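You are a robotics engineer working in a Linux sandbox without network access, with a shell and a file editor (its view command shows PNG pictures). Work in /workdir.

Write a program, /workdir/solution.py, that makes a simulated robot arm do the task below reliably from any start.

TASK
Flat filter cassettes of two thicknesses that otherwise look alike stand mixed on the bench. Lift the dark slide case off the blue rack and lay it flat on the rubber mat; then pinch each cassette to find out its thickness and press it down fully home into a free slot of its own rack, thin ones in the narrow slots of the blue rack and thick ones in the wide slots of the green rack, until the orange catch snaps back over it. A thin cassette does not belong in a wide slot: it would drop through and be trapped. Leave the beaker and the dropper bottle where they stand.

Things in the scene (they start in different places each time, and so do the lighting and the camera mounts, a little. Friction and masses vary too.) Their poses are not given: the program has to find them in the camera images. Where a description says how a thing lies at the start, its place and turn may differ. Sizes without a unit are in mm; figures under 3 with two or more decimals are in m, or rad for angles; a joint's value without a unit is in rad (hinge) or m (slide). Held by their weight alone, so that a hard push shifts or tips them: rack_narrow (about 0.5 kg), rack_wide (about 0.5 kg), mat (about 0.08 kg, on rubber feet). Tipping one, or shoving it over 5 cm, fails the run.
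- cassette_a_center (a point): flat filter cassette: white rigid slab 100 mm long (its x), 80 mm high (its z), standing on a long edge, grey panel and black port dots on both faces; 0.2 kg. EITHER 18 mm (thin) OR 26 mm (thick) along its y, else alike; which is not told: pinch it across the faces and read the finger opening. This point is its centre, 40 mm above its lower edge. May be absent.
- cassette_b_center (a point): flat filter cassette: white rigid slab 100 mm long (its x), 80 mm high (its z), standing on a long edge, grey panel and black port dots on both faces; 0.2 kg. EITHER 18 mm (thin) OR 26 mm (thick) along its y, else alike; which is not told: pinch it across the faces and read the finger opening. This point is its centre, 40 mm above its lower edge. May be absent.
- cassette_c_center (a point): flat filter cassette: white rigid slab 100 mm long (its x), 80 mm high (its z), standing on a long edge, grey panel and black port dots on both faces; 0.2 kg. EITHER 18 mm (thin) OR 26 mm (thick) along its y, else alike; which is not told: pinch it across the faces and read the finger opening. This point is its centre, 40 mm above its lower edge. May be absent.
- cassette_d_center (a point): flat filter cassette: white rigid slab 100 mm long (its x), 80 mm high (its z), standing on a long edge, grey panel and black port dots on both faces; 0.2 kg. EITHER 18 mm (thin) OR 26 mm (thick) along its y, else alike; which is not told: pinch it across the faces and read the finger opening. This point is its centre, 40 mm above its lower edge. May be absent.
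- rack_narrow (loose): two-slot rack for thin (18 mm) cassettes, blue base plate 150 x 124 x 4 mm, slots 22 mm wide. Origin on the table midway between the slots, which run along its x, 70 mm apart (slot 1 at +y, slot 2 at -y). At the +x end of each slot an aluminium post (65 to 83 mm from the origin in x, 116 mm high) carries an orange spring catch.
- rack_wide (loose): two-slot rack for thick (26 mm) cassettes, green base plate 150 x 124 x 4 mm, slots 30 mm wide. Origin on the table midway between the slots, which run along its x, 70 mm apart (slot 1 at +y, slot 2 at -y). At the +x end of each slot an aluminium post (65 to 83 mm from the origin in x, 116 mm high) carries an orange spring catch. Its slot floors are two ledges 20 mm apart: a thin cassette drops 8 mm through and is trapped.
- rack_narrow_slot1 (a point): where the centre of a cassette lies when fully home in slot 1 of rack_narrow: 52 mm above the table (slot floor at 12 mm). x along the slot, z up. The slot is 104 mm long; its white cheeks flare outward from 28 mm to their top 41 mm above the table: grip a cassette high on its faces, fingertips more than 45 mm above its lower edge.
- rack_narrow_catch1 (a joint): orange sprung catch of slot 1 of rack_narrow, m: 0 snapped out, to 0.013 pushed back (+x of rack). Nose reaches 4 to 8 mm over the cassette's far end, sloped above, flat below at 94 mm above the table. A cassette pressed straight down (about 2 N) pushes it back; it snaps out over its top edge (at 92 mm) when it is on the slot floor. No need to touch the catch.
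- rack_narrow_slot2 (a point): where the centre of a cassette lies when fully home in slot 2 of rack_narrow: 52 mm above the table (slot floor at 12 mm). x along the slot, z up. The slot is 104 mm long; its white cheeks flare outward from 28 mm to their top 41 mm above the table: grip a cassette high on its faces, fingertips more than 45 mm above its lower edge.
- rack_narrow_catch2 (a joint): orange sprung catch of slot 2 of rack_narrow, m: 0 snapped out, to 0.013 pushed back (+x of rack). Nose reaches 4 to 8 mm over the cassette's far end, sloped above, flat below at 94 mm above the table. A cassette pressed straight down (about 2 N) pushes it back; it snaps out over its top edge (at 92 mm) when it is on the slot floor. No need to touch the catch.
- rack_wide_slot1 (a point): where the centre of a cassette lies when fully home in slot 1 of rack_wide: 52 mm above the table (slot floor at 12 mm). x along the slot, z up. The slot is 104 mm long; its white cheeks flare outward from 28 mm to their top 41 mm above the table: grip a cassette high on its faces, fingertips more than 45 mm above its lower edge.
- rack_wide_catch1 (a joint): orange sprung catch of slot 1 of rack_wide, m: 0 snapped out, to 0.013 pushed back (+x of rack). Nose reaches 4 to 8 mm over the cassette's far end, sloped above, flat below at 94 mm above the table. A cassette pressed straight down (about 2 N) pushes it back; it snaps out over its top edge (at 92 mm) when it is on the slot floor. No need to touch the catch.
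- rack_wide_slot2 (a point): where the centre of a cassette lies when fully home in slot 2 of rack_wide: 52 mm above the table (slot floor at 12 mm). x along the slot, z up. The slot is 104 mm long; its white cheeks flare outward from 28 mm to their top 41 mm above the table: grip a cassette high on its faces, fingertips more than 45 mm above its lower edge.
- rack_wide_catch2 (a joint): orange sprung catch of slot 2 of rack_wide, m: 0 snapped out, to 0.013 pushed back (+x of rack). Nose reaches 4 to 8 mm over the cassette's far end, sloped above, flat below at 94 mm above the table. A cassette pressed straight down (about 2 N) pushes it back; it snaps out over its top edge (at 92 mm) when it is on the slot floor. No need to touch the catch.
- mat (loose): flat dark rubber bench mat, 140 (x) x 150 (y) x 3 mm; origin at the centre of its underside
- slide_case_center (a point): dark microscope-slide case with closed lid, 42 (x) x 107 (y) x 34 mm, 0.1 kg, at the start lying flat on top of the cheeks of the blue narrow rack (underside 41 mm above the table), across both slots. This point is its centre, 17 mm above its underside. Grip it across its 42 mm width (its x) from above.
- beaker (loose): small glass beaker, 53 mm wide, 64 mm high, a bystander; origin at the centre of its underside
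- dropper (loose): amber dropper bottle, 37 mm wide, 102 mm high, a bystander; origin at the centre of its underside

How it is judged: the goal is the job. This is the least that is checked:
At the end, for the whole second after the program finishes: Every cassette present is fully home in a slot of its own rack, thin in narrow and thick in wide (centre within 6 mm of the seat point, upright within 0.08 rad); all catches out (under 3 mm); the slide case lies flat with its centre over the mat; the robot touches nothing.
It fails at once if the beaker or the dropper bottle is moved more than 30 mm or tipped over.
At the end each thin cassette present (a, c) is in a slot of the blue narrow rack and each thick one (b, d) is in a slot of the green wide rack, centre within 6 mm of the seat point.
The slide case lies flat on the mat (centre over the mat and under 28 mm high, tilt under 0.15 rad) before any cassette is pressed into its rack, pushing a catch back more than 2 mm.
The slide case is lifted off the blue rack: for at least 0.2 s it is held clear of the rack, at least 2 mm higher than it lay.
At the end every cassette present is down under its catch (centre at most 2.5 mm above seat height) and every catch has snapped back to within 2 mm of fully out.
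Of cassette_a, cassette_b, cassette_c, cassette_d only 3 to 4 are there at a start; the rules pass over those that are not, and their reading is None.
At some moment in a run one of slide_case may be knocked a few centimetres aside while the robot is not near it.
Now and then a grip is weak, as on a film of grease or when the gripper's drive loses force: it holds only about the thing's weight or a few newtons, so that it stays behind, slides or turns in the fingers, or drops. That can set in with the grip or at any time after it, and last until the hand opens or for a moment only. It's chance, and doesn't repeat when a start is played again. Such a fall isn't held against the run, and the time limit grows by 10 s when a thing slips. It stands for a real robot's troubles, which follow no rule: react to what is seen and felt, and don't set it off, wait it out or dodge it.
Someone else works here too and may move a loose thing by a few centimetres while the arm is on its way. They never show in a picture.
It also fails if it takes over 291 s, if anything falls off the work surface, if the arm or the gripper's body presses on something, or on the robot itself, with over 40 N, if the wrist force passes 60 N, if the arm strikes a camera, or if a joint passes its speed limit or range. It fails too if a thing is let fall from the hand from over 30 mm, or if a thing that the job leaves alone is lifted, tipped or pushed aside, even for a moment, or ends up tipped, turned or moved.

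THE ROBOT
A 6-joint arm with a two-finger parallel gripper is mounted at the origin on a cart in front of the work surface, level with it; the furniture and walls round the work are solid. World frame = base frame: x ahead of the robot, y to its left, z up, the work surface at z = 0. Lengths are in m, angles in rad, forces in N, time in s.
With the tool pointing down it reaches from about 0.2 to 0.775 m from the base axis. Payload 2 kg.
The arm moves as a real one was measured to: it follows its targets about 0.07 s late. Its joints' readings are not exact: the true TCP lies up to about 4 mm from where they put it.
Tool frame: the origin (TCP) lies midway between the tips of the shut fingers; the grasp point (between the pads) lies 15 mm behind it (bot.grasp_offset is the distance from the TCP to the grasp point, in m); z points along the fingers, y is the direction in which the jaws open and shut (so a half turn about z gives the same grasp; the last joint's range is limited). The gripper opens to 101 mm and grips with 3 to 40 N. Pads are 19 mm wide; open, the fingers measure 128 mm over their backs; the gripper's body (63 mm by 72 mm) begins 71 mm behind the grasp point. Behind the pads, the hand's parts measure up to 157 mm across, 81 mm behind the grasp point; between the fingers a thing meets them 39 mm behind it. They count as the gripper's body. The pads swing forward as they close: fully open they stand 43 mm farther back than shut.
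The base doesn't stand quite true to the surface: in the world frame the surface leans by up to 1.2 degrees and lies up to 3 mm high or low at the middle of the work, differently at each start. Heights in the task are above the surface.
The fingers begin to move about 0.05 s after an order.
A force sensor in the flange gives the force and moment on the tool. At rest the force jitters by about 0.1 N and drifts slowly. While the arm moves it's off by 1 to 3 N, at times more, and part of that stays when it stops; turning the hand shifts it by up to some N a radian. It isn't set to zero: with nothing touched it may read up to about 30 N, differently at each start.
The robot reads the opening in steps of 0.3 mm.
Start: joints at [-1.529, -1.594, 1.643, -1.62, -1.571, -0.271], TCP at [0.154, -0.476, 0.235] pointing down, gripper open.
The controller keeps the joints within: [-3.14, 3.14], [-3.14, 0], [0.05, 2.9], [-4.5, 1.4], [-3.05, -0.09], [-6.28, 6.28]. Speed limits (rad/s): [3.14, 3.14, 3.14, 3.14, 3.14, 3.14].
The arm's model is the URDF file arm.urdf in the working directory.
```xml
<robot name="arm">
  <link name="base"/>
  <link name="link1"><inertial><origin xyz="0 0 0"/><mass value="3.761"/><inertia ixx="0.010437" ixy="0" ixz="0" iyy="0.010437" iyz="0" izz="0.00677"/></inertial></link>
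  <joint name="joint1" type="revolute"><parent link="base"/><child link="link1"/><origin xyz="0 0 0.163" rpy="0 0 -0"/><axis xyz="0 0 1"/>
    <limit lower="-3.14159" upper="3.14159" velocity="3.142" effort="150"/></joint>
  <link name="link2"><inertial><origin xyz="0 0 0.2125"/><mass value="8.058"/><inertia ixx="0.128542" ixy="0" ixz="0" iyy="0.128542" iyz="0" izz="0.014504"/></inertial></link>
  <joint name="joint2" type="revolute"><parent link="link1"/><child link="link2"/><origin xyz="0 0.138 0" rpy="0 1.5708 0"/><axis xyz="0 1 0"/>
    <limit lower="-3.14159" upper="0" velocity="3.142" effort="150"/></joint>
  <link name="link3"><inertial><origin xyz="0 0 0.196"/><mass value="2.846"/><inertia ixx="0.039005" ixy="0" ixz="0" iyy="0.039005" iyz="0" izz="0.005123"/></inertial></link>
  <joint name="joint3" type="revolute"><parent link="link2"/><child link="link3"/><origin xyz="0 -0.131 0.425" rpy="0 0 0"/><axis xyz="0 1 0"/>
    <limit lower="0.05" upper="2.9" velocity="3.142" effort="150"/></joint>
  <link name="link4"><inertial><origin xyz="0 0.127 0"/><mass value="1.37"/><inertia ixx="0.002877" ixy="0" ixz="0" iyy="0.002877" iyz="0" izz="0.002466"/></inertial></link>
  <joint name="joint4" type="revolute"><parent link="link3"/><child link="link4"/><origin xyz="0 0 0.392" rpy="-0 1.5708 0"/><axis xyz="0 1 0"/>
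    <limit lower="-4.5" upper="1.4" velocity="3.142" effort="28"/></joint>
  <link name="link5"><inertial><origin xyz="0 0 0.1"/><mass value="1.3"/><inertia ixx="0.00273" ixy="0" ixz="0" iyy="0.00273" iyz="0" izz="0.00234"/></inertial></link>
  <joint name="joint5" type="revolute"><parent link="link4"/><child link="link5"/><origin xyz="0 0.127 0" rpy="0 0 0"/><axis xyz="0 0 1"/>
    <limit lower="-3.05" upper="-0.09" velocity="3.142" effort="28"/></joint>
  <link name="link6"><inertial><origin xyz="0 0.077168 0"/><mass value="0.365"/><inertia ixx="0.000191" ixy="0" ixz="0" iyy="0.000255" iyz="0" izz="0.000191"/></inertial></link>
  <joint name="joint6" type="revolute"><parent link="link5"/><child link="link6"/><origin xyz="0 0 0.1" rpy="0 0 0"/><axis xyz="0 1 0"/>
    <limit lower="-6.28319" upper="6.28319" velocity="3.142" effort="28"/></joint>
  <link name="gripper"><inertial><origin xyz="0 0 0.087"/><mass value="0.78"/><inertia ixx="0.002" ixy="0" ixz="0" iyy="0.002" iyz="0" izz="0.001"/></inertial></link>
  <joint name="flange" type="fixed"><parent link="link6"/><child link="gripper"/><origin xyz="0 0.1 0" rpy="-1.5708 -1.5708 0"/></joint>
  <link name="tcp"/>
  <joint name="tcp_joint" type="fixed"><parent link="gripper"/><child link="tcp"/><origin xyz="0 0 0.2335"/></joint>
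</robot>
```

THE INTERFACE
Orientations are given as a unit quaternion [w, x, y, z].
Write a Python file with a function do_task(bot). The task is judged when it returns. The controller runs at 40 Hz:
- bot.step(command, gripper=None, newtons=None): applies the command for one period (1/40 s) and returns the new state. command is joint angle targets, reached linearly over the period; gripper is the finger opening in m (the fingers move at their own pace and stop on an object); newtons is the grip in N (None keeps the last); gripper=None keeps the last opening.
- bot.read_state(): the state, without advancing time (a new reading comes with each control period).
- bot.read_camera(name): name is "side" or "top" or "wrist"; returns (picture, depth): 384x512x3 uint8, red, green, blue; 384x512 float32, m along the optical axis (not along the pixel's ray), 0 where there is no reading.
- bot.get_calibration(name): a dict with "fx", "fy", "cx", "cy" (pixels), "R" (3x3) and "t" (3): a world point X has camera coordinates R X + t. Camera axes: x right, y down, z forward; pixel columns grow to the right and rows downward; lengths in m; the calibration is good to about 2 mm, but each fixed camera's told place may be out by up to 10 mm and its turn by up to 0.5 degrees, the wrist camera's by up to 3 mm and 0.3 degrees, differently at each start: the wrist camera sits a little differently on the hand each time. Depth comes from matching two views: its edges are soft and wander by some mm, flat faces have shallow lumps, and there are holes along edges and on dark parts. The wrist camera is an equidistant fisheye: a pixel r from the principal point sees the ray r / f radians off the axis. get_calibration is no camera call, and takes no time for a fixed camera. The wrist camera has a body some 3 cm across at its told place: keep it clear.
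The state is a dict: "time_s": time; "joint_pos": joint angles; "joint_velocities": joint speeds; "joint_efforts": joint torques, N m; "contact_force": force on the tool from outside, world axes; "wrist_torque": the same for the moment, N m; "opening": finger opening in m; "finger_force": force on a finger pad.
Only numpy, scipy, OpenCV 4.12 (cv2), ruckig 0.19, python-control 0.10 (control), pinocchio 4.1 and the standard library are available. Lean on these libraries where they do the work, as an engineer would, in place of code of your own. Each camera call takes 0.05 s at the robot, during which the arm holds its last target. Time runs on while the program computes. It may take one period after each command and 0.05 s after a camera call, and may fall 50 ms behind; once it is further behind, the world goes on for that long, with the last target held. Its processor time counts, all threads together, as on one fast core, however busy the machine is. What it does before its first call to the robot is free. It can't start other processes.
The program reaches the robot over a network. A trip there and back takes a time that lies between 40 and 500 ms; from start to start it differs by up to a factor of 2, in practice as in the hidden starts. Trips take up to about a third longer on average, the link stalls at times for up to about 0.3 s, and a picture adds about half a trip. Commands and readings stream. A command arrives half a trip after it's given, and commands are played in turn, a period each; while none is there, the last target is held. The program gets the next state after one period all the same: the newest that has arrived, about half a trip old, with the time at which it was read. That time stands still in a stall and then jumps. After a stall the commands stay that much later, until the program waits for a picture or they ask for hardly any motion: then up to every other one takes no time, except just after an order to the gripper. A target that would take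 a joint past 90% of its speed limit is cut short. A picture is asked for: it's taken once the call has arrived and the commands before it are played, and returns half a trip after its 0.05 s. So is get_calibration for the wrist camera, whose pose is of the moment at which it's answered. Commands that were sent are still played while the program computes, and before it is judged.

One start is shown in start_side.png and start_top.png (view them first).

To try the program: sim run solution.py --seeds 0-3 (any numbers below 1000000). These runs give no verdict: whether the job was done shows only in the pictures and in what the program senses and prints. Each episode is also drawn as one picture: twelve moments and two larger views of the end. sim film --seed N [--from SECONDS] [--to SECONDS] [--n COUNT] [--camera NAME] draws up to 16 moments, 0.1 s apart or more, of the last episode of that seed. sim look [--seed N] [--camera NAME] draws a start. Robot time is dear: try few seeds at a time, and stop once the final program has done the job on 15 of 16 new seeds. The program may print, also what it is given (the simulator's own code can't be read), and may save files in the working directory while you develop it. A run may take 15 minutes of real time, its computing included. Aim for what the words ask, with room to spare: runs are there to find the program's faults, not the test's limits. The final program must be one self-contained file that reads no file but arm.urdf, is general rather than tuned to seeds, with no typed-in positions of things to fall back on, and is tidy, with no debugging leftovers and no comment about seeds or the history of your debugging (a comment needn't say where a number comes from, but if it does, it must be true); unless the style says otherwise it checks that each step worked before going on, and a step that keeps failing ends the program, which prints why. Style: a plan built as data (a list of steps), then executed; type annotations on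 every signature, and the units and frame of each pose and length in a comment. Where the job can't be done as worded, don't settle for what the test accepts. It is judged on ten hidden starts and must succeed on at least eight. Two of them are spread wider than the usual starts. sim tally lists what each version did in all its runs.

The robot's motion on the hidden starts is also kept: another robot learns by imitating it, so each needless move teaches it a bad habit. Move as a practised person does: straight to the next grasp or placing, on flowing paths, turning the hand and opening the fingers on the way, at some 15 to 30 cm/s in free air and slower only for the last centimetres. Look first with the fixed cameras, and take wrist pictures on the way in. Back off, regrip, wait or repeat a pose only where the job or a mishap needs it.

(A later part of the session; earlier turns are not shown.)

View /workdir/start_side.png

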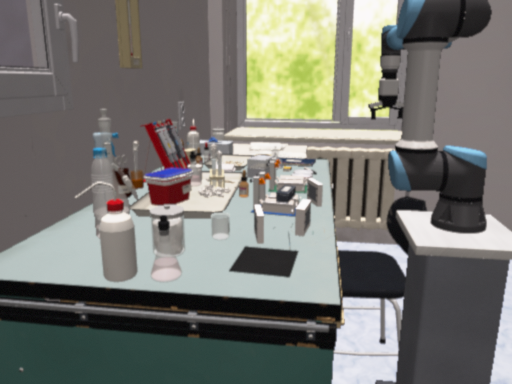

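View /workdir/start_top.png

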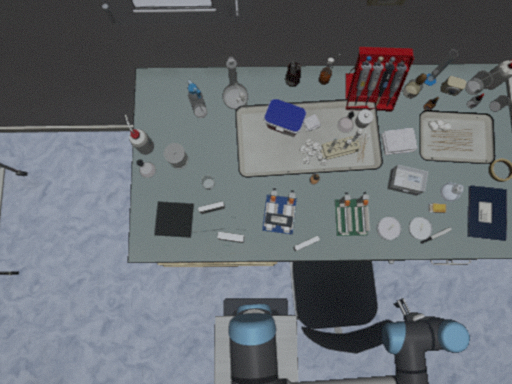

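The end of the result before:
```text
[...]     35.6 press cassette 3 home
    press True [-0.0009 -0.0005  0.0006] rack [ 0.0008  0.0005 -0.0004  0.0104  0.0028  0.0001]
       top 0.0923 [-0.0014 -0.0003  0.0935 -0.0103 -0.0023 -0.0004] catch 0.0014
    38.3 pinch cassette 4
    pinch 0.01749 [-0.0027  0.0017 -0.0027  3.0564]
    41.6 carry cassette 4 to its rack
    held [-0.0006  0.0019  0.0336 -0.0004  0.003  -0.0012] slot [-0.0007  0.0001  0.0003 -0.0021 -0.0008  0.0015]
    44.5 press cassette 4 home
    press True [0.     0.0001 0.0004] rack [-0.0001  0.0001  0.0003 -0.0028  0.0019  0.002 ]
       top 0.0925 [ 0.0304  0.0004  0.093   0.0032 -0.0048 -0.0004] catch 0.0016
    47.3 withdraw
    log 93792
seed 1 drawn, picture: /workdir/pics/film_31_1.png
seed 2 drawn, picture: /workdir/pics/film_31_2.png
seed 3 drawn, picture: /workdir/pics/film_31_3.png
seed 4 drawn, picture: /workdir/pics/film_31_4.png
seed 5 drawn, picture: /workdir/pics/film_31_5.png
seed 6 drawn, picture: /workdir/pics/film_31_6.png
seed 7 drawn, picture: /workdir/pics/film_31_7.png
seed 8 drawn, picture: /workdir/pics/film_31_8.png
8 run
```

```bash
cd /workdir; sed -i "s/int(w.cal\['top'\]\['fx'\]\*1e4)%1000000/int(abs(w.cal['top']['t'][0])*1e8)%100000/" dev/logged.py; python dev/pl.py 93792; sim film --seed 5 --from 29.8 --to 32.2 --n 16; sim film --seed 7 --from 5.8 --to 8.1 --n 12 --camera wrist
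```

View /workdir/pics/v.png

View /workdir/pics/film_31_5.png

View /workdir/pics/film_31_7.png

```text
picture: /workdir/pics/part_0_5.png
picture: /workdir/pics/part_1_7.png
```

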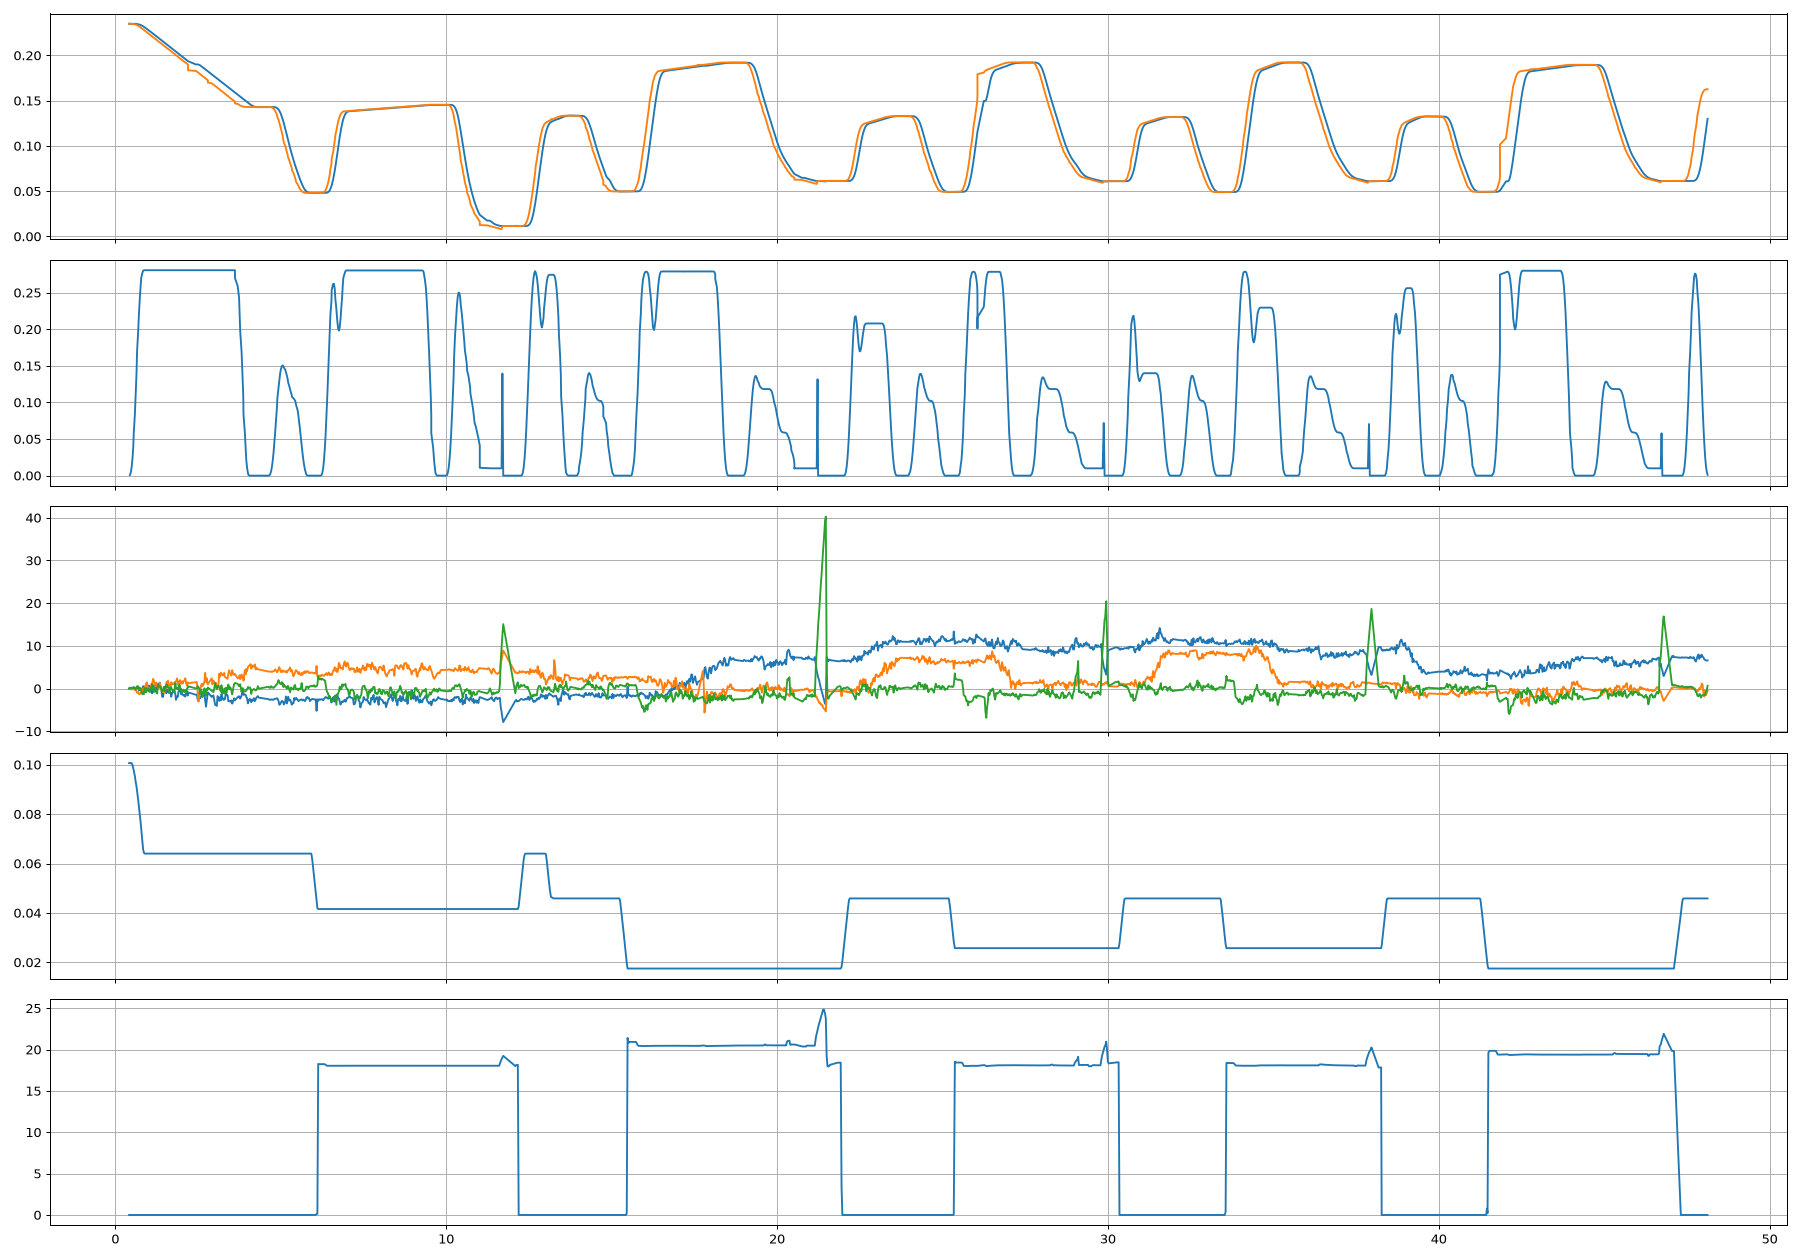

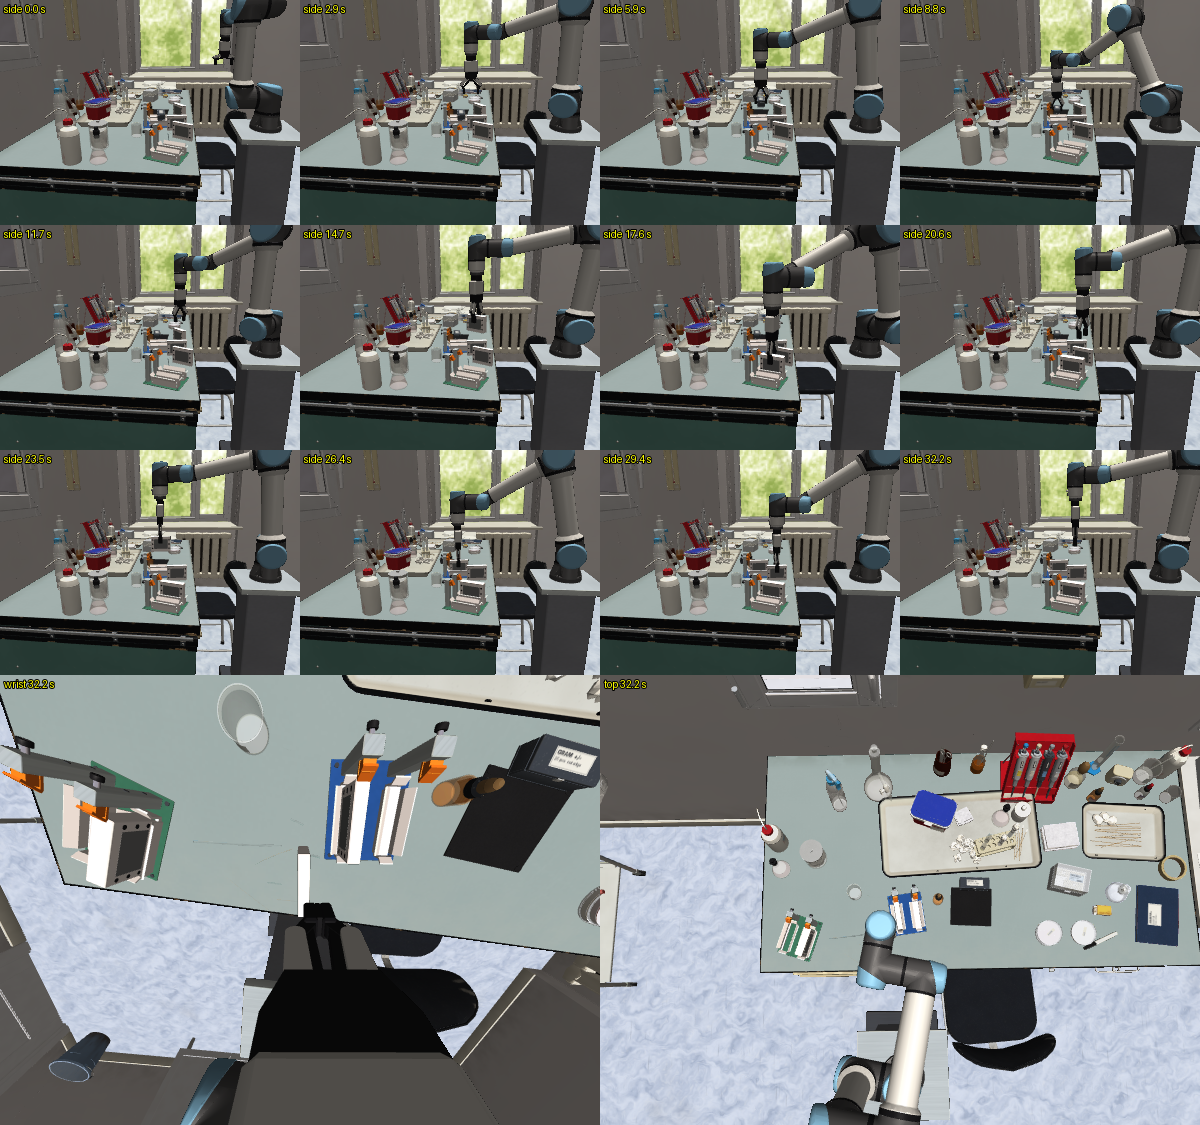

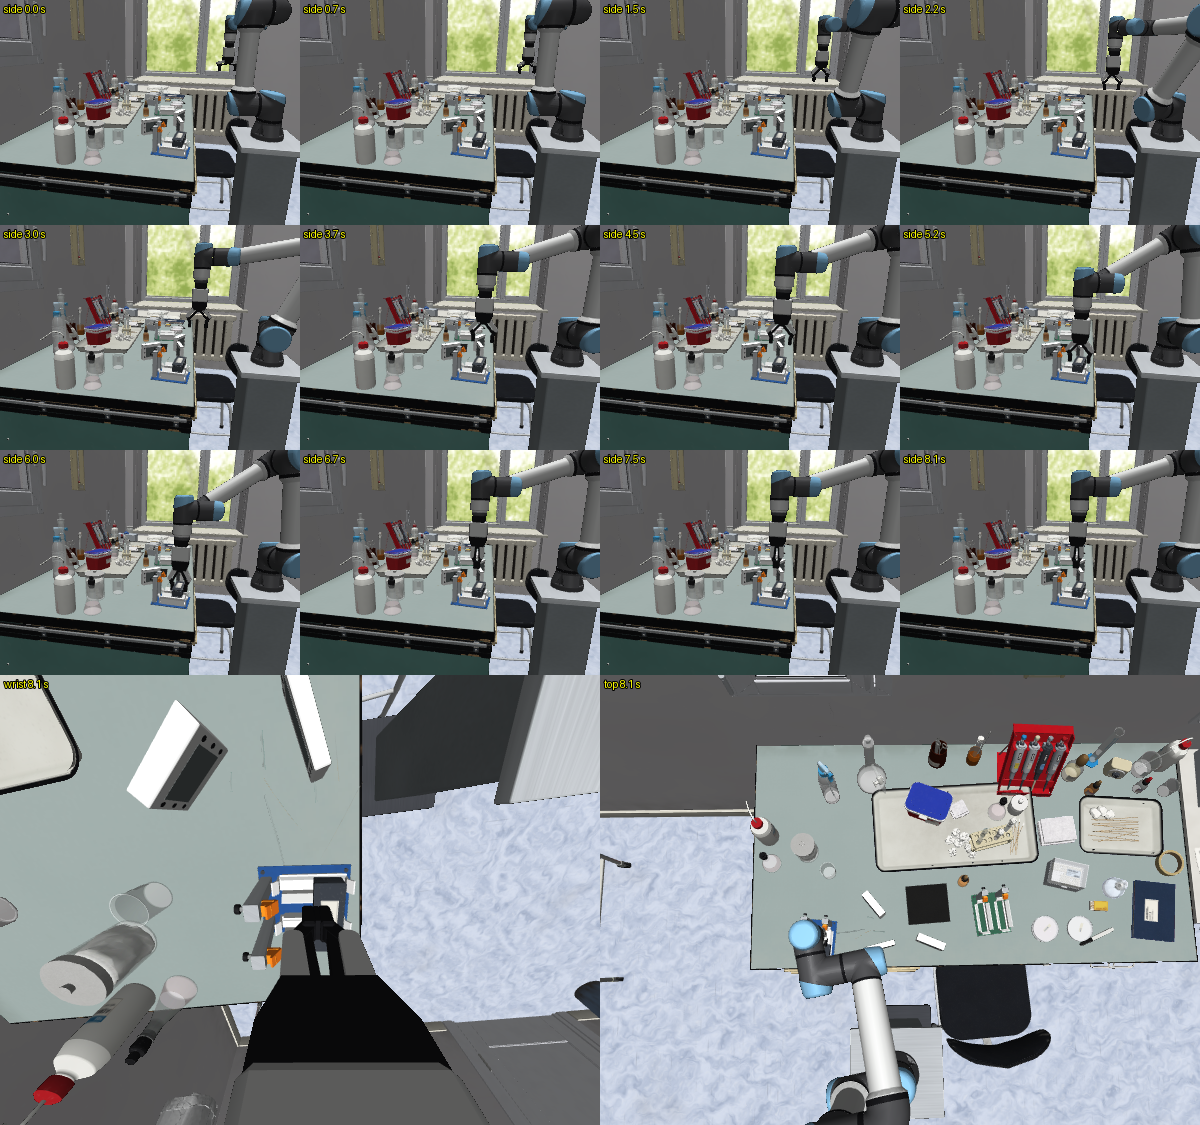

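```bash
cd /workdir; python -c "
import cv2,numpy as np
L=[cv2.resize(cv2.imread(f'pics/film_31_{i}.png')[825:1000,740:1100],None,fx=2.4,fy=2.4,interpolation=cv2.INTER_CUBIC) for i in (1,2,3,4,6,8)]
cv2.imwrite('pics/v.png',np.vstack([np.hstack(L[i:i+2]) for i in range(0,6,2)]))"; sim film --seed 5 --from 21.3 --to 22.4 --n 12 --camera top
```

View /workdir/pics/v.png

View /workdir/pics/part_2_5.png

```text
picture: /workdir/pics/part_2_5.png
```

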